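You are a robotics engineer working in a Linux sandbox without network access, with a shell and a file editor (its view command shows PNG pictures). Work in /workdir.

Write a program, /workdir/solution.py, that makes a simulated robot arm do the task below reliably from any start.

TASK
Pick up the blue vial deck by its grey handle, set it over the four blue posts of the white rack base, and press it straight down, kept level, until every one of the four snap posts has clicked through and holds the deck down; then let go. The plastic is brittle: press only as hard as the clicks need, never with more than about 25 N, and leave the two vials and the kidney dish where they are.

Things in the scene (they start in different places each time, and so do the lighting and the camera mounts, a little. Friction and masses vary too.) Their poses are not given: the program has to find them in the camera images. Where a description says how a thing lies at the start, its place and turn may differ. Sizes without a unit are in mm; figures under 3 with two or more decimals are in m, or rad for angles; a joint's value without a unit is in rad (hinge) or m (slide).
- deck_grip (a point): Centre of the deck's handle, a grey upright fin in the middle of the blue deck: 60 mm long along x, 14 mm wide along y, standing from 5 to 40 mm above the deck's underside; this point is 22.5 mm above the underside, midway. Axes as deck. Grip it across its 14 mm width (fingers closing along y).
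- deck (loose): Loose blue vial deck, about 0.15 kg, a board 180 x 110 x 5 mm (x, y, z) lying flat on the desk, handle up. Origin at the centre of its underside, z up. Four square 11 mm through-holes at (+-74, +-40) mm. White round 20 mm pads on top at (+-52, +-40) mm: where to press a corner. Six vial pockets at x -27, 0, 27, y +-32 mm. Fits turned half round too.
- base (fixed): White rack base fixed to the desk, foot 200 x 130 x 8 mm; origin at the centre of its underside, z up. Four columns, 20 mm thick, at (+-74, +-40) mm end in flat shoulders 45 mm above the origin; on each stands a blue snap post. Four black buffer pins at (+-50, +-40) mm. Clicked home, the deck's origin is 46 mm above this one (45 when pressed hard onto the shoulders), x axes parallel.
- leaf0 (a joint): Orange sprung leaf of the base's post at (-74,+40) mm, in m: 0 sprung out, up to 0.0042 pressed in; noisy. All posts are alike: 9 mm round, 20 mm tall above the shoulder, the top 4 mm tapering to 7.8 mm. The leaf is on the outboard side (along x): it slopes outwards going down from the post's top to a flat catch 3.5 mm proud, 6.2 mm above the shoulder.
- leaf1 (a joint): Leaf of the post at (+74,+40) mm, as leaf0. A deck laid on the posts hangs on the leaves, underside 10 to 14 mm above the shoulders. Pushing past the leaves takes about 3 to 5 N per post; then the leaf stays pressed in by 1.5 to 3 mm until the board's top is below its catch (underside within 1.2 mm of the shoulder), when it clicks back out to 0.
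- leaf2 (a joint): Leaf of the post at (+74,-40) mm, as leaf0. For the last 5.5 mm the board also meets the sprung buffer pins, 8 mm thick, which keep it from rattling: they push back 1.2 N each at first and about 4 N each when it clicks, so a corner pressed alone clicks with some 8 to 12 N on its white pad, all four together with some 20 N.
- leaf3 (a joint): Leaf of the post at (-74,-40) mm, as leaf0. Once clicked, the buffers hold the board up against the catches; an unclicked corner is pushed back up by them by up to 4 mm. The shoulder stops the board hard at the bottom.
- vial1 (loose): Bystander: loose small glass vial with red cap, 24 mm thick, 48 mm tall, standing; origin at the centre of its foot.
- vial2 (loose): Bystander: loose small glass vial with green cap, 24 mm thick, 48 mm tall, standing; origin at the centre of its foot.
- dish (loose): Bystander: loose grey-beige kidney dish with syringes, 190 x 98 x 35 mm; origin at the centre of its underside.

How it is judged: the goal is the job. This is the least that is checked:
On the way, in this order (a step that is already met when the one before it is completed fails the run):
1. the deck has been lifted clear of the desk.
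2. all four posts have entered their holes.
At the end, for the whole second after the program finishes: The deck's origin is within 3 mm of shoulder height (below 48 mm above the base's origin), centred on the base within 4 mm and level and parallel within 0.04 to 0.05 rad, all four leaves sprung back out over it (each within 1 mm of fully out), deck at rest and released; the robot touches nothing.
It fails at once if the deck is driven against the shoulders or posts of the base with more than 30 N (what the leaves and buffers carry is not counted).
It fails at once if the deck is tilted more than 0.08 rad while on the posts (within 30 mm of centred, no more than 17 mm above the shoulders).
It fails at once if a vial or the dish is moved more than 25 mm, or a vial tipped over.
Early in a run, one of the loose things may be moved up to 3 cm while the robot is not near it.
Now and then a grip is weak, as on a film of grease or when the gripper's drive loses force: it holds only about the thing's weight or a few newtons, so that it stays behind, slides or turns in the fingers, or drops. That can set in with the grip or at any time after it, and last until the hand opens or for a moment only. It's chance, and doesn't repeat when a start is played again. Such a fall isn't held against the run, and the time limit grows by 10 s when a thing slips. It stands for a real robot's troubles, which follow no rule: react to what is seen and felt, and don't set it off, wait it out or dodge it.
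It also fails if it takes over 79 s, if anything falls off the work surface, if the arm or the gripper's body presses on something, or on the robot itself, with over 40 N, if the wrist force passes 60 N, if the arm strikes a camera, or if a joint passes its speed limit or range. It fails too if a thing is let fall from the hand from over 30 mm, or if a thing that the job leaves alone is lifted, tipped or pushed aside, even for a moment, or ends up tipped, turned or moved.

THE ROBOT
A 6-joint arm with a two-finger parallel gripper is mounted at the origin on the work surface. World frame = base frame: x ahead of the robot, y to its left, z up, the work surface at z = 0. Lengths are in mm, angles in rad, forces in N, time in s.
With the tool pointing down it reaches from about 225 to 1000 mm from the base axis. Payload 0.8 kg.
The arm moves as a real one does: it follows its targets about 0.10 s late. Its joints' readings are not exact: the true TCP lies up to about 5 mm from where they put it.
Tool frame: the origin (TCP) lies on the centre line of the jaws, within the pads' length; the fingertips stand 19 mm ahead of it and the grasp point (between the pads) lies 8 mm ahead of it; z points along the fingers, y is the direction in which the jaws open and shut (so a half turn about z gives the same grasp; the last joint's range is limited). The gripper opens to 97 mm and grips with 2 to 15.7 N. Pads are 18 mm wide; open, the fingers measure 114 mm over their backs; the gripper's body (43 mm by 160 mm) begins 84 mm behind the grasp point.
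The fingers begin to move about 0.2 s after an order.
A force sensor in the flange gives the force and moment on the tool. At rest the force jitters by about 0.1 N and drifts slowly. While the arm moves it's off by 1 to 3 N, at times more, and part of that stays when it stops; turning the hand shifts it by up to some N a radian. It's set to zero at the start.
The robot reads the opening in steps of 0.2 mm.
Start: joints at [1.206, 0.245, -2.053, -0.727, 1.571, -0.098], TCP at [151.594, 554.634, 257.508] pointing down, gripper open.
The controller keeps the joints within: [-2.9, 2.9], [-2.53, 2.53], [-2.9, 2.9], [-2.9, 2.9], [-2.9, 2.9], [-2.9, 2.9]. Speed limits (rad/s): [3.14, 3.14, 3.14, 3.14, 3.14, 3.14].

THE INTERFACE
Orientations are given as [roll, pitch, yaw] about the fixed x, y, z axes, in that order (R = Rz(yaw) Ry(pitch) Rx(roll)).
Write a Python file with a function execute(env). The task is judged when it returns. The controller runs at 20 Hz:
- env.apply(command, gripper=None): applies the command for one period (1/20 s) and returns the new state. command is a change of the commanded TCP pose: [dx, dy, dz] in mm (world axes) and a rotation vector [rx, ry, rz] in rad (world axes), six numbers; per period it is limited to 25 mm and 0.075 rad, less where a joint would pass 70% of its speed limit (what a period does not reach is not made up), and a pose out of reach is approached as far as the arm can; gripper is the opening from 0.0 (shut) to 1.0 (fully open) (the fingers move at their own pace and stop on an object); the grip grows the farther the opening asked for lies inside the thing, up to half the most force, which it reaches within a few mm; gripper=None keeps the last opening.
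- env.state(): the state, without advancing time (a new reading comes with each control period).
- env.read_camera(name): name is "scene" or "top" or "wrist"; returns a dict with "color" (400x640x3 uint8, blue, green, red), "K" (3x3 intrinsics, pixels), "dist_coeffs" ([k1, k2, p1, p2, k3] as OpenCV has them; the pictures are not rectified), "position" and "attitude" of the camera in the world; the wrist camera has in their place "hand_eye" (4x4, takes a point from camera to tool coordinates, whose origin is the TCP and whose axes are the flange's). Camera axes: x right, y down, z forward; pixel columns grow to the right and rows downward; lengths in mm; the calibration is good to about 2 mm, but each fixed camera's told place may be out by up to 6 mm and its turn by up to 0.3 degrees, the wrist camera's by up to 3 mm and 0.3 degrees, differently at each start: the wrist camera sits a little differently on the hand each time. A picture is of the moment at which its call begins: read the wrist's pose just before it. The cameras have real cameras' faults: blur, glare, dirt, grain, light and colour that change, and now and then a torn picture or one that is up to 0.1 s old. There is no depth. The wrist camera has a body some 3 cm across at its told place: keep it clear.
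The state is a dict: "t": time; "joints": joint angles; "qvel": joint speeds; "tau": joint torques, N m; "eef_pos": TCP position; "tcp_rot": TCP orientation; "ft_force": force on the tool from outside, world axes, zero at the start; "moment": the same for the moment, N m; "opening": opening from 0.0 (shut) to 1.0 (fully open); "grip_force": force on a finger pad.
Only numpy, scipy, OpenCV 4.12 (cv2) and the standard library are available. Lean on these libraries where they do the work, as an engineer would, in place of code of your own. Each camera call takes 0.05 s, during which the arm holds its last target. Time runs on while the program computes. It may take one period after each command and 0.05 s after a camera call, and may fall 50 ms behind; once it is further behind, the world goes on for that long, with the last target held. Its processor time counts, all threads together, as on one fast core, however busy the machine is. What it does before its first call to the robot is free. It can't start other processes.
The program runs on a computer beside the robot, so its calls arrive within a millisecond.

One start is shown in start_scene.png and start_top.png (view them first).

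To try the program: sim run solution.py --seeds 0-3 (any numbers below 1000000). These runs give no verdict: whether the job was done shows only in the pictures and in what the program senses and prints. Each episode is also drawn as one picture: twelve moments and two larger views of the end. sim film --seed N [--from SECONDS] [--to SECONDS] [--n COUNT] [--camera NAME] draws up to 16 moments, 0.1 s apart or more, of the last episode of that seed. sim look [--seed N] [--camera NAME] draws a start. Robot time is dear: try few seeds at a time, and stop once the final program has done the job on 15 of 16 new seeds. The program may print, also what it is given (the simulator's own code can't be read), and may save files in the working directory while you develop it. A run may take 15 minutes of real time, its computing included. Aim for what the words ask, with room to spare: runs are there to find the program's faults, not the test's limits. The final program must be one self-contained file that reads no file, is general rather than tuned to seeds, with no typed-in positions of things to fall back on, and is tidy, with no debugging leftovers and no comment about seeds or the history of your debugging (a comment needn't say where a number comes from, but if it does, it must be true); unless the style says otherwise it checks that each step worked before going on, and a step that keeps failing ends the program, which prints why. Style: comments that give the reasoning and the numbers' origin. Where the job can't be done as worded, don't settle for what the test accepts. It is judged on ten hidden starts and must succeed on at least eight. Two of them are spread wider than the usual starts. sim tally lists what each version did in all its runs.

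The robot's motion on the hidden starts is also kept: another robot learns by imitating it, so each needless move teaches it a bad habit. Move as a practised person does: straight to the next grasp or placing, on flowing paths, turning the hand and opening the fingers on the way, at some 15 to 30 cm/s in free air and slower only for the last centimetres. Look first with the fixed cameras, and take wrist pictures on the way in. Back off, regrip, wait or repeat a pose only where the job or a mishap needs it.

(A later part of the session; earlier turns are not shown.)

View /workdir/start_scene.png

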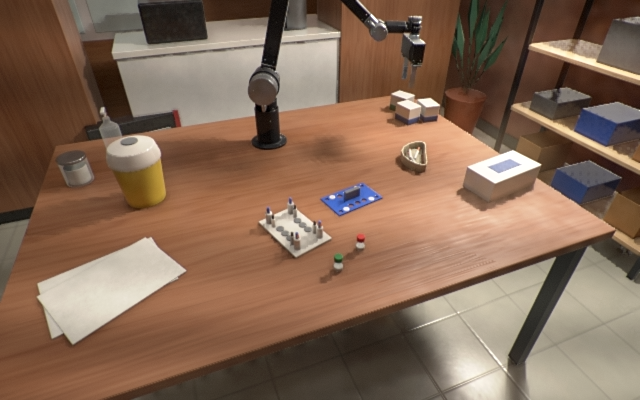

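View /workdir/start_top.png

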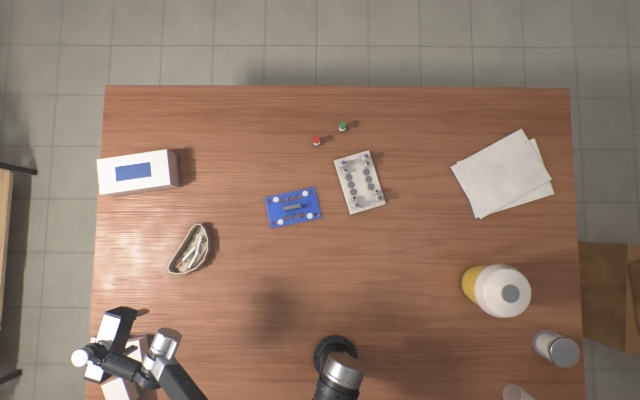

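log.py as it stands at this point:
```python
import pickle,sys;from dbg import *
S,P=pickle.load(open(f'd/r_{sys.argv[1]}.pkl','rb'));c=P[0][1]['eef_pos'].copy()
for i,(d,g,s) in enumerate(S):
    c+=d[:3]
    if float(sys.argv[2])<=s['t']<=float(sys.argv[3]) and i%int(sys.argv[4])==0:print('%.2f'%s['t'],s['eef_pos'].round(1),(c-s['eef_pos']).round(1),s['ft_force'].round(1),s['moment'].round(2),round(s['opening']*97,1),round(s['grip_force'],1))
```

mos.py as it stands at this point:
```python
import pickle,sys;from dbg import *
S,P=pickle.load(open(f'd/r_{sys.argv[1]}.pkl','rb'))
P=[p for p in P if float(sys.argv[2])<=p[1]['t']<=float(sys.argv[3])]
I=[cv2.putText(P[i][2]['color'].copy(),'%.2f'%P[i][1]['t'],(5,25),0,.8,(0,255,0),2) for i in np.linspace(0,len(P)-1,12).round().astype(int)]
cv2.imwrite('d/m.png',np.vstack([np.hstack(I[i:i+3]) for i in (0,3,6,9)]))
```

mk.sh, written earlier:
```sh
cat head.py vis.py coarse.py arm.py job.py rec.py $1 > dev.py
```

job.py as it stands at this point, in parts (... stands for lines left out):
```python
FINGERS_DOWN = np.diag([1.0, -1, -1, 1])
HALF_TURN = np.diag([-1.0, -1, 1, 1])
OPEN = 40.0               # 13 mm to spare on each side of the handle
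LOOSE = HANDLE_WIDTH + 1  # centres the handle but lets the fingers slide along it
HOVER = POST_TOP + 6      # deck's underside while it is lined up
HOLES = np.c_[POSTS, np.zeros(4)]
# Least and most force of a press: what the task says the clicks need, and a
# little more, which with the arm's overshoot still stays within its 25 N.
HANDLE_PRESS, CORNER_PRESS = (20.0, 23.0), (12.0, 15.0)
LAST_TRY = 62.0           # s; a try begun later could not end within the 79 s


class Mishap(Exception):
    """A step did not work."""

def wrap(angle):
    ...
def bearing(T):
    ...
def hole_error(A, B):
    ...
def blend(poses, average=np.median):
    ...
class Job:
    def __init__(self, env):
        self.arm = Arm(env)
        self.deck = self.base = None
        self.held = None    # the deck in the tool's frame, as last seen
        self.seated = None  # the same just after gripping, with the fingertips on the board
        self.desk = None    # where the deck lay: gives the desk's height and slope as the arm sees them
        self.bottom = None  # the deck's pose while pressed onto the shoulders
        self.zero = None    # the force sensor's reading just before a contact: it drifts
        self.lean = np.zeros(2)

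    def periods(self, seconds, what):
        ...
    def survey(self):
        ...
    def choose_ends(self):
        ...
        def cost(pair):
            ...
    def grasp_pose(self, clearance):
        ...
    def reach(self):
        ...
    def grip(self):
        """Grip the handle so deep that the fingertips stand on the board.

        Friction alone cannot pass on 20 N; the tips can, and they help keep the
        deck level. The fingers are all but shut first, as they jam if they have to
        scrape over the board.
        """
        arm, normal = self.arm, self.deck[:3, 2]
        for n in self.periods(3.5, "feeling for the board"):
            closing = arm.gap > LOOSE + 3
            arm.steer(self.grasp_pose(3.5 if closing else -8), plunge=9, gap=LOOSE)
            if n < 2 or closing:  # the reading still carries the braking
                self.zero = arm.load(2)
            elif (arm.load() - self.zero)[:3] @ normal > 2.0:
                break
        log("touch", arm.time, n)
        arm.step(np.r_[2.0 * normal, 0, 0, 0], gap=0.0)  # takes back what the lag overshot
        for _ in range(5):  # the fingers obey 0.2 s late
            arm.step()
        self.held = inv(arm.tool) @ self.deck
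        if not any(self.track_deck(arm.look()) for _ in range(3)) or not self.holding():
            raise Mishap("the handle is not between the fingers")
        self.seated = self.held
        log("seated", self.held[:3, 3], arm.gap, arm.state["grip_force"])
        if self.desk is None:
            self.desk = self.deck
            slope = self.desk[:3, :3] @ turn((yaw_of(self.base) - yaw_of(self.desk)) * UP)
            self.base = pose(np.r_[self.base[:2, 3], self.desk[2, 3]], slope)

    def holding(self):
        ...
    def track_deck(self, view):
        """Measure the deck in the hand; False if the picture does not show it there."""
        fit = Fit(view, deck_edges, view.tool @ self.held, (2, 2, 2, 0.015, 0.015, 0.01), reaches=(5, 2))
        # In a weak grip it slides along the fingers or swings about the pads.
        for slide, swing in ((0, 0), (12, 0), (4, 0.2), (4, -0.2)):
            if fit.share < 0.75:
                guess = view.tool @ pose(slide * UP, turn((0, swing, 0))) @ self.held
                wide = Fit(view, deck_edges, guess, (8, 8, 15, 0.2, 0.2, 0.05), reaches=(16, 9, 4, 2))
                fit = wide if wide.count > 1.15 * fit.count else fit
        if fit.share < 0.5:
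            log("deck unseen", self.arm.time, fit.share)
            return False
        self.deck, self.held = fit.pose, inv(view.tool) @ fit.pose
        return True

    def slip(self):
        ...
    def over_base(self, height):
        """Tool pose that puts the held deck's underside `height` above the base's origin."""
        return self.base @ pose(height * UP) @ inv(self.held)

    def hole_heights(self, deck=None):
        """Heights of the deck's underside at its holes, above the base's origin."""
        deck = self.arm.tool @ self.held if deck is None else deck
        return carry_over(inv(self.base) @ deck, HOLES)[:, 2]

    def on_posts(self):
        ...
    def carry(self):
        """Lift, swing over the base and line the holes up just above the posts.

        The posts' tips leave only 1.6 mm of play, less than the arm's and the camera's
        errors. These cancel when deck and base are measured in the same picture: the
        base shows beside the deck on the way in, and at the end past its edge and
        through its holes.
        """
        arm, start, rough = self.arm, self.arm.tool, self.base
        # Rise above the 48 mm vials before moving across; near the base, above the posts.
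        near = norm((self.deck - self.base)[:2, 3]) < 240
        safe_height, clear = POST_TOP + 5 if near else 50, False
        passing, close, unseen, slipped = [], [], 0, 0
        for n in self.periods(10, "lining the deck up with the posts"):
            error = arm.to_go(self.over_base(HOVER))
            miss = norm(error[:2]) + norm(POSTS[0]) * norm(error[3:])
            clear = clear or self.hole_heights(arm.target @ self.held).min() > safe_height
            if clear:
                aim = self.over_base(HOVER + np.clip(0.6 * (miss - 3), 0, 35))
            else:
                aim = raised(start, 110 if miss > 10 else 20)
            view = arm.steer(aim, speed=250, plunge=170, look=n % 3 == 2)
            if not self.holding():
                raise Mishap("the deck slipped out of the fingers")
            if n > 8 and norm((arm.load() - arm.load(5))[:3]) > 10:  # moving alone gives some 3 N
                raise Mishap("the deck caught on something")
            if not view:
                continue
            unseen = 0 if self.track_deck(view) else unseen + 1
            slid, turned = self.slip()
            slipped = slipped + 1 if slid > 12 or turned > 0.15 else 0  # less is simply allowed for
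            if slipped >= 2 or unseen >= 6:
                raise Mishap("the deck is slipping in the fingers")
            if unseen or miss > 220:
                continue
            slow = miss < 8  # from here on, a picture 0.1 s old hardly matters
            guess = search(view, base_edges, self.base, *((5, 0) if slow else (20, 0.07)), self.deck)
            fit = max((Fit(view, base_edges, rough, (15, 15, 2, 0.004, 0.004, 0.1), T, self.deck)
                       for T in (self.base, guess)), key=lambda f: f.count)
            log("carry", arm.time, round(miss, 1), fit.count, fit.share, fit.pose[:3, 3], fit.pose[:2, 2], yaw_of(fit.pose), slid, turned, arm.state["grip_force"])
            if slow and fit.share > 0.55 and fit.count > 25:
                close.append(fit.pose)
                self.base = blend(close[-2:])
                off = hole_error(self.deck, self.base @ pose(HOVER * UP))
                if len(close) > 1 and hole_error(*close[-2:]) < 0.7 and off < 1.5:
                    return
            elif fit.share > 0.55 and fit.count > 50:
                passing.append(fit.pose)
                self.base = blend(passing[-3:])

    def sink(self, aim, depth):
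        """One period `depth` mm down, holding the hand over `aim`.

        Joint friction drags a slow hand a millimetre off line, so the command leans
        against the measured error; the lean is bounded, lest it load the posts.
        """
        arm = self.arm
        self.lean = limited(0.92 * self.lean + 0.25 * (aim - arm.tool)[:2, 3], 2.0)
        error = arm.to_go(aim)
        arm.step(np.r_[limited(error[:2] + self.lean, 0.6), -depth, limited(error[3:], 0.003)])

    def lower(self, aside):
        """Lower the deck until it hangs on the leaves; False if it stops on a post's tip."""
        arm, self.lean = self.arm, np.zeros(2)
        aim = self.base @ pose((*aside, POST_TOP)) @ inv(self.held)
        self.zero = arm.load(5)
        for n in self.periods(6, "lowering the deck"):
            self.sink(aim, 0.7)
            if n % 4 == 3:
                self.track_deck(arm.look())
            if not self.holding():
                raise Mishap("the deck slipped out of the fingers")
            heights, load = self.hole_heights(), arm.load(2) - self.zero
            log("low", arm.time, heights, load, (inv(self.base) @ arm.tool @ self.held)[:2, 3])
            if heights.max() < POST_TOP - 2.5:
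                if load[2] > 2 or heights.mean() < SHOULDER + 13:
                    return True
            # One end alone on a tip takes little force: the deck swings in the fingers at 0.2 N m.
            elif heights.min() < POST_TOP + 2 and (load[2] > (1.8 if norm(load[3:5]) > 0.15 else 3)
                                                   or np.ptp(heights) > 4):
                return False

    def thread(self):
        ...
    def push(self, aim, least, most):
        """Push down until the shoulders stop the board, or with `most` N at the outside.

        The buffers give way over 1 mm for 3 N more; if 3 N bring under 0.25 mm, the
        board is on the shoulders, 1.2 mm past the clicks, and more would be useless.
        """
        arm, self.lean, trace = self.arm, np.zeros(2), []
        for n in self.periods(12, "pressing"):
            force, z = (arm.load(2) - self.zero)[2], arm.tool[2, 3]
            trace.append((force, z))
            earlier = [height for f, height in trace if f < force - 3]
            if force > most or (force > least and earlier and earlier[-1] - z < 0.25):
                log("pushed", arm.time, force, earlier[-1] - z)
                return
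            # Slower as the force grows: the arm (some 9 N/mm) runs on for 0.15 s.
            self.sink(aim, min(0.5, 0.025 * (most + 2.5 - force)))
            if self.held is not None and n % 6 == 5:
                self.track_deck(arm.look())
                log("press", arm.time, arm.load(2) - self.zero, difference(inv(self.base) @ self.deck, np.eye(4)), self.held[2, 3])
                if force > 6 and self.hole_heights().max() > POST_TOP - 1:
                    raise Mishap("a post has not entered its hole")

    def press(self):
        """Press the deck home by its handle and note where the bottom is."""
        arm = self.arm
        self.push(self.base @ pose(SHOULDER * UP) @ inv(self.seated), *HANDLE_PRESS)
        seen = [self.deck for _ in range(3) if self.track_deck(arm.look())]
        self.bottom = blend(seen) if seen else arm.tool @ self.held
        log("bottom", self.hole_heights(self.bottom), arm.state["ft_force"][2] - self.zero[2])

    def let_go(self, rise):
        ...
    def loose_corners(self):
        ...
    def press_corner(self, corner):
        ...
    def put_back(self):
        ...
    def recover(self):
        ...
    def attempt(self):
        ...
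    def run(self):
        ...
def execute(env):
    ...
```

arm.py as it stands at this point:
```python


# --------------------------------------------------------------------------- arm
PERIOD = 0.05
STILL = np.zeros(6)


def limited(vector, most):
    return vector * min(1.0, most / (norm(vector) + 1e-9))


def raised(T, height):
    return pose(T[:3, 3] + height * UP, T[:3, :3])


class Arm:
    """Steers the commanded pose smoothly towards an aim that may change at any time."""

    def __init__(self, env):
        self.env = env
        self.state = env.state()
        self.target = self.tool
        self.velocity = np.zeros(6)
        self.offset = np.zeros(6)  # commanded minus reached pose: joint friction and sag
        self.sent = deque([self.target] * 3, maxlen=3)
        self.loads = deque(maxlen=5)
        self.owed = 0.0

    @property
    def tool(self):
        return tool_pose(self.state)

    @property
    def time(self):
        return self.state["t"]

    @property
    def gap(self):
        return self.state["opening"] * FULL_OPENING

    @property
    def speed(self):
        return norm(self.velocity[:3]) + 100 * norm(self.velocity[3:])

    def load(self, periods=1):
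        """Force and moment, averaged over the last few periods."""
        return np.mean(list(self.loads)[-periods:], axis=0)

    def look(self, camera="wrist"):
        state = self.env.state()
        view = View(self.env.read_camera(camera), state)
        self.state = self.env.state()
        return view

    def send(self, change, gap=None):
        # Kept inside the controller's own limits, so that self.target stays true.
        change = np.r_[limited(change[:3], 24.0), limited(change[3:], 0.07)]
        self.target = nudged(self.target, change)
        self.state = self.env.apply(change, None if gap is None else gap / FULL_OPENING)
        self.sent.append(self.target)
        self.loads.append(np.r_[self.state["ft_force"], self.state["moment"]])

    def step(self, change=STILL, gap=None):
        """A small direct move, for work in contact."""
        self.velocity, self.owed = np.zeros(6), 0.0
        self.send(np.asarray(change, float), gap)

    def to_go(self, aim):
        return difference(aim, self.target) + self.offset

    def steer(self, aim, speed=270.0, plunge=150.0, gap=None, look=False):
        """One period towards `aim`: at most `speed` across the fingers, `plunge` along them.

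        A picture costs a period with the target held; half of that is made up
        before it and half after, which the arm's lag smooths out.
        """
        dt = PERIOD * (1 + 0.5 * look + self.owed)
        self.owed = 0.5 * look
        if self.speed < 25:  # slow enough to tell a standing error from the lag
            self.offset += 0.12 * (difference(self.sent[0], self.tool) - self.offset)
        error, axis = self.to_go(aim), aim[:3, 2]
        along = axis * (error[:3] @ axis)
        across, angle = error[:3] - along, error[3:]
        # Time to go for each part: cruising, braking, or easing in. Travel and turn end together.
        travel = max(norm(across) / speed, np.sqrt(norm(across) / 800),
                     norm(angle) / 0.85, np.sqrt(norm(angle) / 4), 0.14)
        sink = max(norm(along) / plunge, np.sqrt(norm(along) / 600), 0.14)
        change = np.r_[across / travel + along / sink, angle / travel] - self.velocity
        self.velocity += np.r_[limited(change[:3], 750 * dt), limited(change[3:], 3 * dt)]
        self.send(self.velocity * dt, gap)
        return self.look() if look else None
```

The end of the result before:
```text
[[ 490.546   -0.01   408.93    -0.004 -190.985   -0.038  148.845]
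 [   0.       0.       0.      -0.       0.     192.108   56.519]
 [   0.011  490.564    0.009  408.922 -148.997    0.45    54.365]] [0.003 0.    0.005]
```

```bash
cd /workdir; python3 - <<'E'
s=open('job.py').read()
def rep(a,b):
    global s
    assert s.count(a)==1,a
    s=s.replace(a,b)
a=s.index("    def sink(");b=s.index("    def lower(")
s=s[:a]+s[b:]
rep("        self.lean = np.zeros(2)\n","")
rep("arm, self.lean = self.arm, np.zeros(2)\n        aim = self.base @ pose((*aside, POST_TOP)) @ inv(self.held)","arm = self.arm\n        aim = self.over_base(POST_TOP) @ pose((*aside, 0))")
rep("""            self.sink(aim, 0.7)
            if n % 4 == 3:""","""            # Hold back just above the tips until the hand is on line, for 1.5 s at most.
            off_line = norm((aim - arm.tool)[:2, 3]) > 0.6 and n < 30
            arm.sink(aim, 0.1 if off_line and 1.5 < (arm.tool - aim)[2, 3] < 4.5 else 0.7)
            if n % 4 == 3:""")
rep("arm, self.lean, trace = self.arm, np.zeros(2), []","arm, trace = self.arm, []")
rep("self.sink(aim, min(0.5,","arm.sink(aim, min(0.5,")
rep("self.push(self.base @ pose(SHOULDER * UP) @ inv(self.seated), *HANDLE_PRESS)","""rotation = arm.tool[:3, :3]
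        centre = carry_over(self.base, (SHOULDER + 5) * UP)
        self.push(pose(centre - rotation @ self.held[:3, 3], rotation), *HANDLE_PRESS)""")
rep('''origin."""
        return self.base @ pose(height * UP) @ inv(self.held)
''','''origin.

        The hand keeps its slant unless that is over 0.02 rad out: less is mostly noise.
        """
        deck = self.base @ pose(height * UP)
        rotation = (deck @ inv(self.held))[:3, :3]
        if norm(self.slant - rotation[:, 2]) > 0.02:
            self.slant = rotation[:, 2]
        rotation = turn(np.cross(rotation[:, 2], self.slant)) @ rotation
        return pose(deck[:3, 3] - rotation @ self.held[:3, 3], rotation)
''')
rep("        self.seated = self.held\n","        self.seated, self.slant = self.held, arm.tool[:3, 2]\n")
rep("        self.desk = None ","        self.slant = None   # direction of the fingers in which the held deck is level\n        self.desk = None ")
rep("and off < 1.5:","and off < 2.5:")
rep("(20.0, 23.0)","(20.5, 23.0)")
open('job.py','w').write(s)
s=open('arm.py').read()
rep("STILL = np.zeros(6)\n","STILL = np.zeros(6)\nWRIST = 191.0  # height of the wrist's axes above the TCP, fitted to logged joint readings\n")
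rep("        self.owed = 0.0\n","        self.owed = 0.0            # share of a period still to be made up after a picture\n        self.lean = np.zeros(2)    # see sink()\n")
rep("        self.owed = 0.5 * look\n","        self.owed, self.lean = 0.5 * look, np.zeros(2)\n")
s+='''
    def sink(self, aim, depth):
        """One period `depth` mm down, holding the hand exactly over `aim`.

        The big joints stick (the elbow for some 4 mm of command), the wrist hardly
        does. So the last millimetre is put right by leaning the hand about the
        wrist, which costs only 0.005 rad of level.
        """
        self.lean = limited(0.98 * self.lean + 0.25 * (aim - self.tool)[:2, 3], 3.0)
        lean = np.r_[self.lean, 0.0]
        error = self.to_go(aim) + np.r_[lean, np.cross(lean, UP) / WRIST]
        self.step(np.r_[limited(error[:2], 1.0), -depth, limited(error[3:], 0.005)])
'''
open('arm.py','w').write(s)
E
cat > summ.py <<'E'
import sys,glob,os,re,pickle,cv2,numpy as np
fs=sorted(glob.glob('d/r_*.txt'),key=os.path.getmtime)[-int(sys.argv[1]):];I=[]
num=lambda l:np.array([float(x) for x in re.findall(r'-?\d+\.?\d*',l)])
for f in fs:
    L=open(f).read().split('\n');g=lambda k:np.array([num(l) for l in L if l.startswith(k+' ')])
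    lo,pr,ca=g('low'),g('press'),g('carry');print(f,'touch',g('touch')[:,0] if len(g('touch')) else '','end',g('END').ravel(),'unseen',len(g('deck unseen')),'loc',g('locate')[:,:2].round(2).ravel())
    try:
        k=(lo[:,1:5].mean(1)<66.5)&(lo[:,1:5].mean(1)>62);c=ca[ca[:,1]<8]
        print('  hover n',len(c),'cnt',c[:,2].min(),'share',c[:,3].min(),'entry off',abs(lo[k,-2:]).max(0).round(2),'M',abs(lo[k,8:10]).max().round(2),'tilt',np.hypot(pr[:,10],pr[:,11]).max().round(3),'Flat',np.hypot(pr[:,1],pr[:,2]).max().round(1),'pushed',g('pushed')[:,1:].round(2).ravel())
        print('  bottom',g('bottom').round(1).ravel(),'check',g('check').round(1).tolist())
    except Exception as e:print('  ',e)
    P=pickle.load(open(f[:-3]+'pkl','rb'))[1];im=np.vstack([P[-2][2]['color'][55:155,215:465],P[-1][2]['color'][55:155,215:465]])
    I.append(cv2.putText(cv2.resize(im,None,fx=2,fy=2,interpolation=cv2.INTER_CUBIC),f[4:-4],(200,210),0,.8,(0,255,0),2))
while len(I)%4:I.append(I[0]*0)
cv2.imwrite('d/z.png',np.vstack([np.hstack(I[i:i+4]) for i in range(0,len(I),4)]))
E
sh mk.sh; sim run dev.py --seeds 6,9,10,11 | grep -v drawn; python3 summ.py 4; grep -E '^(low|press)' $(ls -t d/r_*.txt|head -1)
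```

View /workdir/d/z.png

```text
seed 6: ran (16.15 s, 0.25 s of it while the program computed)
  peaks (forces smoothed over 0.04 s; joint_speed as a share of its limit): {'wrist_N': 22.16, 'joint_speed': 0.2}
  printed:
    Done: the deck is held down at all four posts.
    /workdir/d/r_54165.pkl
seed 9: ran (17.27 s, 0.22 s of it while the program computed)
  peaks (forces smoothed over 0.04 s; joint_speed as a share of its limit): {'wrist_N': 26.09, 'joint_speed': 0.3}
  printed:
    Done: the deck is held down at all four posts.
    /workdir/d/r_26775.pkl
seed 10: ran (16.27 s, 0.12 s of it while the program computed)
  peaks (forces smoothed over 0.04 s; joint_speed as a share of its limit): {'wrist_N': 22.01, 'joint_speed': 0.21}
  printed:
    Done: the deck is held down at all four posts.
    /workdir/d/r_53288.pkl
seed 11: ran (16.22 s, 0.28 s of it while the program computed)
  peaks (forces smoothed over 0.04 s; joint_speed as a share of its limit): {'wrist_N': 22.74, 'joint_speed': 0.22}
  printed:
    Done: the deck is held down at all four posts.
    /workdir/d/r_23371.pkl
4 run
d/r_54165.txt touch [4.683] end [13.533] unseen 0 loc [0.94 0.99 0.93 1.  ]
  hover n 2 cnt 50.0 share 0.963 entry off [1.61 0.51] M 0.16 tilt 0.017 Flat 9.1 pushed [22.2   0.18]
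  bottom [46.5 46.4 45.8 45.6 22.4] check [[47.6, 47.8, 46.2, 46.5, 1.0, 1.4, 0.4, 0.8]]
d/r_23371.txt touch [4.275] end [13.675] unseen 0 loc [0.9  0.95 0.89 1.  ]
  hover n 7 cnt 9.0 share 0.474 entry off [0.45 0.27] M 0.01 tilt 0.031 Flat 7.8 pushed [22.75  0.11]
  bottom [45.5 46.5 45.8 46.8 23.6] check [[47.1, 47.6, 46.4, 46.9, 1.6, 1.1, 0.6, 0.0]]
d/r_53288.txt touch [3.767] end [13.717] unseen 0 loc [0.94 0.99 0.94 1.  ]
  hover n 2 cnt 44.0 share 0.895 entry off [0.28 0.49] M 0.02 tilt 0.045 Flat 7.4 pushed [21.87  0.25]
  bottom [45.6 46.1 45.9 46.4 23.4] check [[46.9, 47.5, 46.6, 47.2, 1.3, 1.4, 0.7, 0.8]]
d/r_26775.txt touch [5.567] end [14.717] unseen 0 loc [0.94 0.98 0.86 1.  ]
  hover n 3 cnt 50.0 share 0.877 entry off [0.3  0.03] M 0.01 tilt 0.047 Flat 6.1 pushed [22.8   0.16]
  bottom [45.5 45.3 45.7 45.4 23.6] check [[47.4, 46.7, 46.8, 46.1, 1.9, 1.4, 1.1, 0.6]]
low 8.967 [70.808 70.751 68.12  68.062] [ 0.218 -0.164 -0.105 -0.005  0.004 -0.004] [0.266 0.172]
low 9.017 [70.893 70.832 68.145 68.085] [ 0.051 -0.091 -0.101 -0.006  0.014 -0.003] [0.349 0.177]
low 9.067 [71.169 71.096 68.214 68.141] [-0.224 -0.214  0.116 -0.002  0.005  0.004] [0.672 0.216]
low 9.167 [69.86  69.825 67.065 67.03 ] [-0.369 -0.503  0.462  0.005 -0.004  0.012] [0.627 0.221]
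low 9.217 [69.136 69.12  66.466 66.449] [-0.367 -0.465  0.728  0.012  0.003  0.013] [0.486 0.189]
low 9.267 [68.708 68.734 66.121 66.147] [-0.334 -0.37   0.581  0.006  0.004  0.008] [0.386 0.081]
low 9.317 [68.314 68.361 65.799 65.847] [-0.293 -0.12   0.017 -0.006  0.004  0.004] [0.302 0.023]
low 9.417 [67.128 67.263 64.756 64.891] [-0.095  0.191 -0.154 -0.008 -0.001  0.003] [ 0.302 -0.018]
low 9.467 [66.521 66.665 64.23  64.374] [ 0.076 -0.158 -0.174 -0.005 -0.004  0.003] [ 0.223 -0.029]
low 9.517 [66.096 66.242 63.811 63.957] [-0.046 -0.499 -0.044 -0.001 -0.001  0.002] [ 0.247 -0.027]
low 9.567 [65.596 65.742 63.309 63.455] [-0.075 -0.623  0.268 -0.001 -0.005  0.004] [ 0.293 -0.013]
low 9.667 [64.285 64.412 62.035 62.162] [-0.255 -0.453  0.444 -0.001 -0.005  0.007] [0.282 0.004]
low 9.717 [63.717 63.848 61.534 61.665] [-0.598 -0.259  0.329 -0.001 -0.002  0.011] [0.214 0.002]
low 9.767 [63.351 63.482 61.16  61.29 ] [-0.589 -0.255  0.352 -0.003 -0.002  0.01 ] [0.257 0.017]
low 9.817 [62.892 63.022 60.693 60.823] [-0.458 -0.302  0.59  -0.002 -0.002  0.009] [0.299 0.024]
low 9.917 [61.565 61.711 59.476 59.621] [-0.138 -0.588  0.779  0.002  0.003  0.009] [0.259 0.036]
low 9.967 [61.    61.149 58.981 59.13 ] [-0.032 -0.211  0.219  0.002  0.002  0.007] [0.185 0.035]
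low 10.017 [60.623 60.771 58.607 58.755] [-0.182  0.113 -0.453 -0.006  0.021  0.008] [0.204 0.048]
low 10.067 [60.114 60.261 58.129 58.276] [-0.626 -0.201 -0.002 -0.022  0.109  0.017] [0.182 0.058]
low 10.167 [58.596 58.76  56.937 57.101] [-1.118 -0.458  0.623 -0.026  0.199  0.032] [-0.267  0.049]
press 10.517 [-0.231  0.647 10.003  0.119  0.085 -0.004] [-0.175 -0.268 56.042 -0.003 -0.012  0.001] 24.121
press 10.867 [-0.855 -0.536 12.627 -0.081  0.228  0.009] [ 0.303 -0.295 54.339 -0.003 -0.002  0.001] 24.003
press 11.217 [-2.852 -0.486 10.573 -0.037  0.33  -0.029] [ 0.278 -0.255 51.714 -0.003 -0.041 -0.001] 23.879
press 11.567 [ 2.016 -0.704 10.66   0.028 -0.402 -0.084] [ 1.339 -0.153 50.268 -0.001 -0.047 -0.002] 23.941
press 11.917 [ 5.13   0.632 11.816  0.223 -0.963  0.041] [ 1.331 -0.059 49.291 -0.003 -0.041  0.   ] 23.92
press 12.267 [ 6.124  0.468 12.737  0.192 -1.045  0.038] [ 1.417  0.002 48.124  0.001 -0.029  0.   ] 23.71
press 12.617 [ 5.304  0.178 14.183  0.15  -0.873  0.047] [ 1.429  0.039 46.906 -0.    -0.012  0.001] 23.304
press 12.967 [ 2.594 -0.874 16.745 -0.001 -0.428  0.027] [ 1.35   0.042 45.843 -0.002  0.     0.001] 22.935
press 13.317 [-2.218 -3.967 21.954 -0.389  0.383  0.031] [ 1.375  0.061 45.507  0.001  0.002  0.001] 22.536
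```

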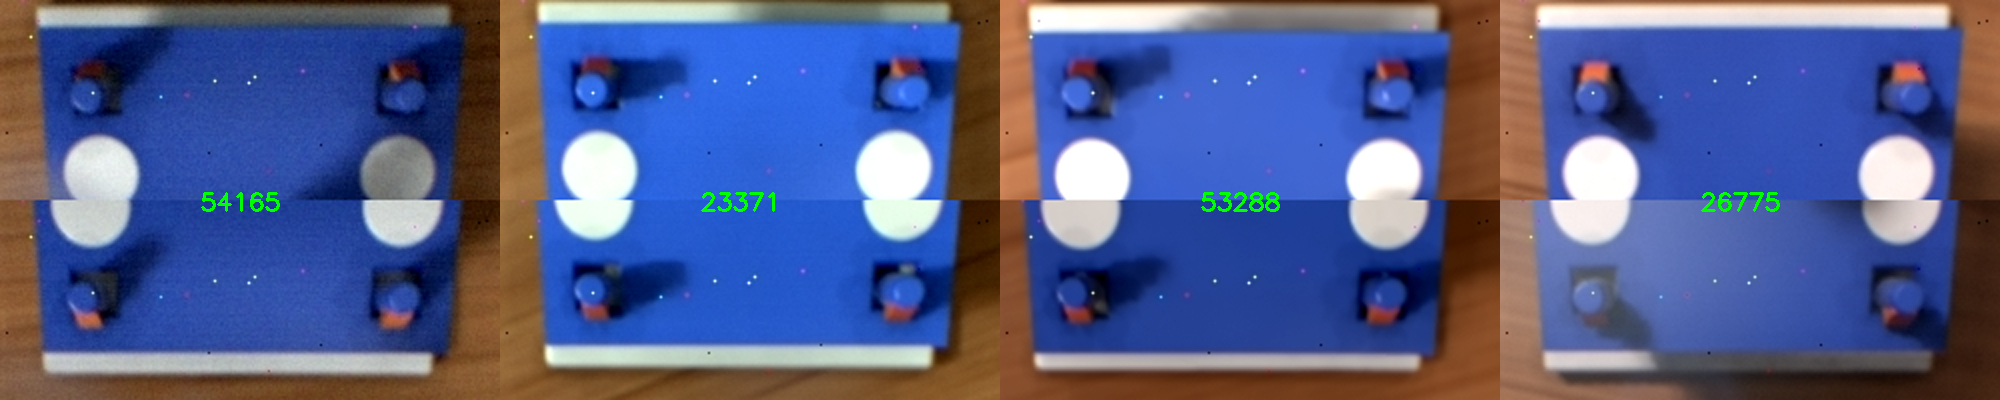

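```bash
cd /workdir; python3 log.py 26775 13.1 14.6 1; python3 log.py 26775 4.7 6.1 1; grep -E '^(reach|seated|carry)' d/r_26775.txt; echo; grep -E '^(carry|low)' d/r_54165.txt; echo;  grep -E '^(carry)' d/r_23371.txt; python3 mos.py 23371 6.2 8.6
```

View /workdir/d/m.png

```text
13.12 [539.  244.8  72.8] [-4.  -1.  -5.8] [-2.6 -4.9 16. ] [-0.12 -0.19  0.1 ] 14.0 8.5
13.17 [539.  244.8  72.7] [-4.  -0.9 -5.8] [-4.  -6.  18.2] [-0.22  0.1   0.1 ] 14.0 9.7
13.22 [539.  244.8  72.6] [-4.  -0.9 -5.9] [-5.1 -6.9 19.6] [-0.32  0.29  0.11] 14.0 10.6
13.27 [539.  244.8  72.6] [-4.  -0.9 -6. ] [-6.  -7.1 20.2] [-0.4   0.43  0.11] 14.0 11.4
13.37 [539.  244.8  72.5] [-4.  -0.9 -6. ] [-7.  -7.7 21.3] [-0.47  0.61  0.11] 14.0 12.1
13.57 [539.  244.8  72.5] [-2.8 -0.7 -5.2] [-7.6 -8.  21.4] [-0.54  0.76  0.11] 14.0 12.4
13.62 [539.  244.8  72.5] [-2.  -0.6 -4.4] [-9.4 -8.7 20.1] [-0.65  1.1   0.13] 14.0 12.2
13.67 [539.  244.8  72.5] [-1.5 -0.5 -3.6] [-11.1  -9.   19.8] [-0.76  1.39  0.13] 14.0 11.9
13.72 [539.1 244.8  72.5] [-1.3 -0.4 -2.8] [-11.9  -8.9  19.2] [-0.7   1.58  0.13] 14.0 11.8
13.77 [539.3 244.2  72.6] [-1.4  0.2 -2.1] [-12.4 -11.7  21.3] [-1.3   1.78  0.21] 15.7 10.9
13.82 [539.4 243.8  72.6] [-1.4  0.6  0.6] [-13.4 -12.4  22.3] [-1.51  1.92  0.22] 16.5 11.3
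13.87 [539.3 243.7  72.6] [-1.4  0.7  5.1] [ -8.8 -10.9  18.3] [-1.25  1.08  0.17] 16.7 9.4
13.92 [539.  243.7  73.7] [-1.1  0.8 10.4] [ 1.3 -6.5  7.4] [-0.29 -0.88  0.05] 16.9 4.3
13.97 [536.6 243.5  75.1] [ 1.3  1.1 16.4] [-1.9 -4.  -0.8] [-0.01 -0.08  0.08] 16.9 0.0
14.02 [535.5 243.2  79.7] [ 2.3  1.5 18.4] [-4.  -3.3 -0.1] [ 0.01 -0.06  0.1 ] 17.1 0.0
14.07 [535.  243.1  86.1] [ 2.8  1.7 17.7] [-3.7 -2.9 -0.3] [ 0.02 -0.06  0.09] 17.1 0.0
14.12 [534.5 242.9  92.6] [ 3.3  1.9 16.2] [-3.4 -2.2  0.1] [-0.   -0.05  0.08] 17.1 0.0
14.17 [534.2 242.9  98.9] [ 3.6  1.9 14. ] [-4.3 -3.9 -1.4] [ 0.   -0.04  0.09] 17.1 0.0
14.22 [534.9 243.3 105. ] [ 2.9  1.6 10.5] [-4.4 -3.6 -0.1] [ 0.02 -0.03  0.1 ] 20.1 0.0
14.27 [535.8 243.7 110.3] [1.9 1.2 6.9] [-4.2 -2.6 -0.8] [ 0.02 -0.05  0.08] 26.1 0.0
14.32 [536.6 244.  114.2] [1.1 0.8 4.2] [-3.3 -2.7 -0.4] [ 0.01 -0.05  0.08] 33.2 0.0
14.37 [537.  244.5 116.6] [0.8 0.5 2.6] [-3.1 -3.5 -0.5] [ 0.01 -0.04  0.09] 37.6 0.0
14.42 [537.2 244.8 118.1] [0.8 0.2 1.8] [-2.9 -3.4 -0.8] [ 0.03 -0.04  0.09] 39.1 0.0
14.47 [537.3 245.  119. ] [0.9 0.1 1.6] [-3.4 -3.6 -1.1] [ 0.02 -0.04  0.1 ] 39.7 0.0
14.57 [537.7 245.3 120.3] [ 0.6 -0.2  0.8] [-3.1 -3.2 -0.3] [ 0.03 -0.03  0.08] 39.9 0.0
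4.72 [ 611.7 -172.3   34.8] [ 0.4  1.2 -1.6] [-1.9 -2.6  1.6] [0.12 0.22 0.05] 18.2 0.9
4.77 [ 611.7 -172.3   34.5] [ 0.4  1.2 -1.6] [-1.6 -2.6  0.8] [0.09 0.08 0.06] 16.1 0.3
4.82 [ 611.7 -172.2   34.2] [ 0.4  1.3 -1.8] [-1.5 -1.9  0.6] [0.06 0.07 0.03] 15.3 0.3
4.87 [ 611.7 -172.    33.8] [ 0.4  1.1 -1.8] [-0.8 -1.9  0.2] [ 0.01 -0.01  0.04] 15.2 0.0
4.92 [ 611.8 -171.6   33.3] [ 0.4  0.8 -1.8] [-1.1 -1.5  0.6] [0.01 0.   0.04] 15.0 0.0
4.97 [ 611.8 -171.3   32.7] [ 0.5  0.5 -1.6] [-1.2 -2.4  0.2] [ 0.01 -0.01  0.04] 15.0 0.0
5.02 [ 611.7 -170.9   32.1] [ 0.5  0.2 -1.5] [-1.5 -2.2 -0.1] [ 0.01 -0.    0.04] 15.0 0.0
5.07 [ 611.9 -170.7   31.7] [ 0.4 -0.1 -1.5] [-1.5 -1.9 -0.4] [ 0.01 -0.01  0.03] 15.0 0.0
5.12 [ 612.3 -170.7   31.3] [ 0.  -0.2 -1.6] [-1.5 -1.7 -0.1] [ 0.   -0.02  0.04] 15.0 0.0
5.17 [ 612.5 -170.6   30.9] [-0.2 -0.2 -1.7] [-1.6 -2.  -0.1] [ 0.01 -0.01  0.03] 15.0 0.0
5.22 [ 612.5 -170.6   30.5] [-0.3 -0.3 -1.7] [-1.3 -2.  -0.2] [ 0.01 -0.01  0.04] 15.0 0.0
5.27 [ 612.5 -170.5   30. ] [-0.3 -0.4 -1.6] [-1.5 -2.1 -0.3] [ 0.01 -0.01  0.04] 15.0 0.0
5.32 [ 612.5 -170.5   29.5] [-0.3 -0.5 -1.6] [-1.2 -2.5 -0.4] [ 0.01 -0.02  0.05] 15.0 0.0
5.37 [ 612.4 -170.5   29.1] [-0.3 -0.6 -1.6] [-0.9 -2.3 -0.2] [ 0.01 -0.01  0.04] 15.0 0.0
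5.42 [ 612.4 -170.5   28.6] [-0.3 -0.7 -1.6] [-0.7 -2.  -0.1] [ 0.01 -0.02  0.03] 15.0 0.0
5.47 [ 612.4 -170.5   28.2] [-0.3 -0.7 -1.6] [-1.1 -2.5 -0.5] [ 0.01 -0.02  0.04] 15.0 0.0
5.52 [ 612.4 -170.5   27.7] [-0.3 -0.8 -1.6] [-1.4 -2.4 -0. ] [ 0.02 -0.02  0.05] 15.0 0.0
5.57 [ 612.6 -170.6   27.5] [-0.5 -0.8 -1.9] [-2.8 -1.7  4.8] [0.11 0.26 0.03] 15.0 2.5
5.62 [ 612.7 -170.6   27.5] [-0.7 -0.7  0.2] [-3.2 -1.2  5.5] [0.11 0.29 0.03] 15.0 2.8
5.67 [ 612.7 -170.6   27.5] [-0.7 -0.7  0.2] [-3.3 -1.1  5.5] [0.1  0.28 0.03] 15.0 2.7
5.72 [ 612.7 -170.6   27.5] [-0.7 -0.7  0.2] [-3.2 -1.   5.1] [0.1  0.28 0.03] 15.0 2.7
5.77 [ 612.7 -170.6   27.5] [-0.7 -0.7  0.2] [-3.1 -1.1  5.5] [0.1  0.28 0.02] 15.0 2.7
5.82 [ 612.8 -170.7   27.6] [-0.8 -0.6  0.1] [-2.1 -2.1  2.1] [-0.    0.05  0.04] 14.0 8.8
5.87 [ 612.8 -170.7   27.6] [-0.8 -0.6  0.1] [-0.8 -2.3  1.4] [-0.06 -0.25  0.04] 14.0 8.7
5.97 [ 612.8 -170.7   27.5] [-0.7 -0.6  2. ] [-2.6 -1.7  4.5] [-0.01 -0.02  0.04] 14.0 9.2
6.02 [ 612.8 -170.7   27.6] [-0.5 -0.6  5.8] [ 0.4 -2.2  2.8] [-0.16 -0.45  0.05] 14.0 9.1
6.07 [ 611.9 -170.4   28. ] [ 0.9 -0.9 15.1] [-0.3 -2.5 -2.6] [ 0.04 -0.18  0.03] 14.0 8.6
reach 3.0 258 0.966 [ 613.787 -169.691    6.123] 0.791
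reach 3.317 242 0.98 [ 613.225 -170.548    5.802] 0.789
reach 3.617 259 1.0 [ 612.553 -171.162    5.243] 0.788
reach 3.917 187 1.0 [ 612.153 -171.443    5.137] 0.793
reach 4.167 180 0.989 [ 611.724 -171.396    5.038] 0.795
seated [-1.403  0.681 22.534] 14.007 8.805
carry 7.717 165.7 134 0.691 [538.373 241.861   5.639] [-0.022  0.003] 0.231 0.075 0.003 8.471
carry 7.917 105.1 123 0.809 [538.486 242.389   5.36 ] [-0.021 -0.   ] 0.234 0.389 0.006 7.851
carry 8.117 52.1 97 0.866 [538.447 243.146   4.809] [-0.019  0.004] 0.235 0.485 0.008 7.851
carry 8.317 15.8 51 0.927 [538.403 243.333   4.281] [-0.02   0.008] 0.228 0.515 0.009 7.85
carry 8.517 2.3 50 0.877 [538.309 243.839   1.805] [-0.017  0.006] 0.227 1.672 0.021 7.85
carry 8.717 0.7 55 0.948 [537.99  243.136   4.603] [-0.016  0.008] 0.225 1.696 0.022 7.85
carry 8.917 0.1 57 0.983 [537.997 243.101   4.443] [-0.015  0.008] 0.226 1.704 0.023 7.85

carry 6.433 200.2 80 0.667 [ 558.276 -188.428    4.847] [-0.009  0.003] -0.101 0.05 0.01 9.453
carry 6.633 150.7 110 0.696 [ 558.082 -187.967    5.251] [-0.011 -0.003] -0.105 0.048 0.007 9.451
carry 6.833 100.3 94 0.79 [ 558.383 -187.953    5.893] [-0.006  0.001] -0.11 0.057 0.006 9.452
carry 7.033 51.0 76 0.864 [ 557.455 -188.548    5.683] [-0.008  0.003] -0.105 0.069 0.007 9.453
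carry 7.233 16.4 0 0.0 [ 556.003 -188.061    5.296] [-0.005  0.002] -0.088 0.05 0.008 9.454
carry 7.433 2.0 52 0.963 [ 555.994 -189.024    5.426] [-0.003  0.001] -0.093 0.114 0.007 9.449
carry 7.633 1.1 50 1.0 [ 555.886 -189.003    5.464] [-0.003  0.002] -0.094 0.114 0.007 9.451
low 7.683 [73.386 72.897 72.189 71.7  ] [ 0.035  0.388 -0.014  0.018 -0.006 -0.011] [1.659 0.173]
low 7.733 [73.283 72.797 72.071 71.585] [ 0.27   0.909  0.307  0.026 -0.009 -0.011] [ 1.651 -0.036]
low 7.783 [72.874 72.395 71.761 71.283] [ 0.08   1.045  0.303  0.028 -0.015 -0.008] [ 1.494 -0.205]
low 7.883 [71.481 71.124 70.678 70.321] [ 0.052  1.171 -0.019  0.038 -0.015 -0.011] [ 1.01  -0.597]
low 7.933 [70.919 70.572 70.253 69.906] [ 0.086  0.787  0.164  0.033 -0.008 -0.01 ] [ 0.835 -0.666]
low 7.983 [70.444 70.086 69.884 69.526] [-0.145  0.492  0.354  0.019  0.001 -0.008] [ 0.708 -0.674]
low 8.033 [69.849 69.466 69.418 69.035] [-0.263  0.437  0.014  0.022 -0.001 -0.009] [ 0.556 -0.644]
low 8.133 [68.497 68.159 68.49  68.153] [-0.349  0.293 -0.198  0.022  0.002 -0.012] [ 0.172 -0.547]
low 8.183 [67.894 67.512 68.128 67.746] [-0.247  0.217 -0.038  0.015 -0.006 -0.006] [-0.377 -0.385]
low 8.233 [67.358 66.935 67.812 67.389] [ 0.106  0.213 -0.097  0.016 -0.017  0.006] [-1.038 -0.163]
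low 8.283 [66.779 66.323 67.401 66.946] [-0.042  0.438 -0.188  0.026 -0.014  0.001] [-1.519  0.001]
low 8.383 [65.979 65.332 66.548 65.902] [ 0.034  0.25   0.233 -0.044 -0.133 -0.006] [-1.608  0.507]
low 8.433 [65.868 65.235 66.308 65.675] [ 0.332  0.402  0.412 -0.036 -0.16   0.002] [-1.407  0.453]
low 8.483 [65.605 65.012 65.855 65.261] [ 0.14   0.728  0.358  0.027 -0.053  0.001] [-1.315  0.418]
low 8.533 [65.009 64.452 65.07  64.513] [-0.184  0.626  0.419  0.015 -0.025 -0.011] [-1.262  0.389]
low 8.633 [63.535 62.995 63.32  62.78 ] [-0.296  0.791  0.501  0.021 -0.002 -0.012] [-0.883  0.411]
low 8.683 [62.937 62.402 62.642 62.108] [-0.279  0.887  0.449  0.031  0.001 -0.015] [-0.779  0.399]
low 8.733 [62.657 62.153 62.182 61.679] [-0.251  0.823  0.408  0.03   0.001 -0.019] [-0.509  0.316]
low 8.783 [62.347 61.883 61.656 61.192] [-0.16   0.732  0.549  0.022  0.007 -0.017] [-0.161  0.194]
low 8.883 [61.14  60.771 60.229 59.86 ] [-0.23   0.641  0.451  0.02   0.006 -0.013] [0.151 0.098]
low 8.933 [60.571 60.198 59.68  59.307] [-0.29   0.491  0.158  0.016  0.009 -0.003] [0.104 0.117]
low 8.983 [60.212 59.846 59.289 58.923] [-0.288  0.746  0.198  0.025  0.017 -0.011] [0.143 0.093]
low 9.033 [59.714 59.356 58.794 58.436] [-0.429  0.921  0.666  0.029  0.088 -0.028] [0.124 0.082]
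low 9.133 [58.612 58.287 57.817 57.492] [-0.615  0.837  1.499  0.009  0.205 -0.032] [ 0.191 -0.004]
low 9.183 [58.431 58.117 57.561 57.247] [-1.358  0.857  3.794  0.051  0.375 -0.048] [ 0.323 -0.038]

carry 6.025 176.4 99 0.786 [ 609.418 -214.869    4.129] [-0.011  0.014] -0.401 0.185 0.004 8.84
carry 6.225 146.8 79 0.738 [ 609.59  -194.577    4.105] [-0.01   0.011] -0.388 0.207 0.008 8.84
carry 6.425 80.9 50 0.685 [ 609.465 -194.235    4.58 ] [-0.009  0.011] -0.387 0.198 0.008 8.841
carry 6.625 32.7 41 0.837 [ 608.698 -194.782    2.915] [-0.009  0.012] -0.38 0.207 0.009 8.856
carry 6.825 5.1 28 0.622 [ 605.122 -201.886    3.129] [-0.01   0.013] -0.373 0.162 0.003 8.849
carry 7.025 1.8 9 0.474 [ 607.526 -194.195    2.627] [-0.01   0.013] -0.387 0.158 0.003 8.849
carry 7.225 0.4 41 0.953 [ 607.713 -193.725    1.721] [-0.01   0.013] -0.374 0.185 0.003 8.844
carry 7.425 1.3 45 0.938 [ 608.055 -194.014    2.515] [-0.008  0.012] -0.372 0.138 0.003 8.844
carry 7.625 1.5 42 0.977 [ 608.033 -193.822    2.677] [-0.006  0.012] -0.373 0.127 0.004 8.847
carry 7.825 0.4 55 0.932 [ 607.843 -194.456    2.718] [-0.006  0.01 ] -0.373 0.118 0.004 8.846
carry 8.025 0.2 53 0.93 [ 607.807 -194.469    2.508] [-0.006  0.011] -0.372 0.097 0.003 8.845
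```

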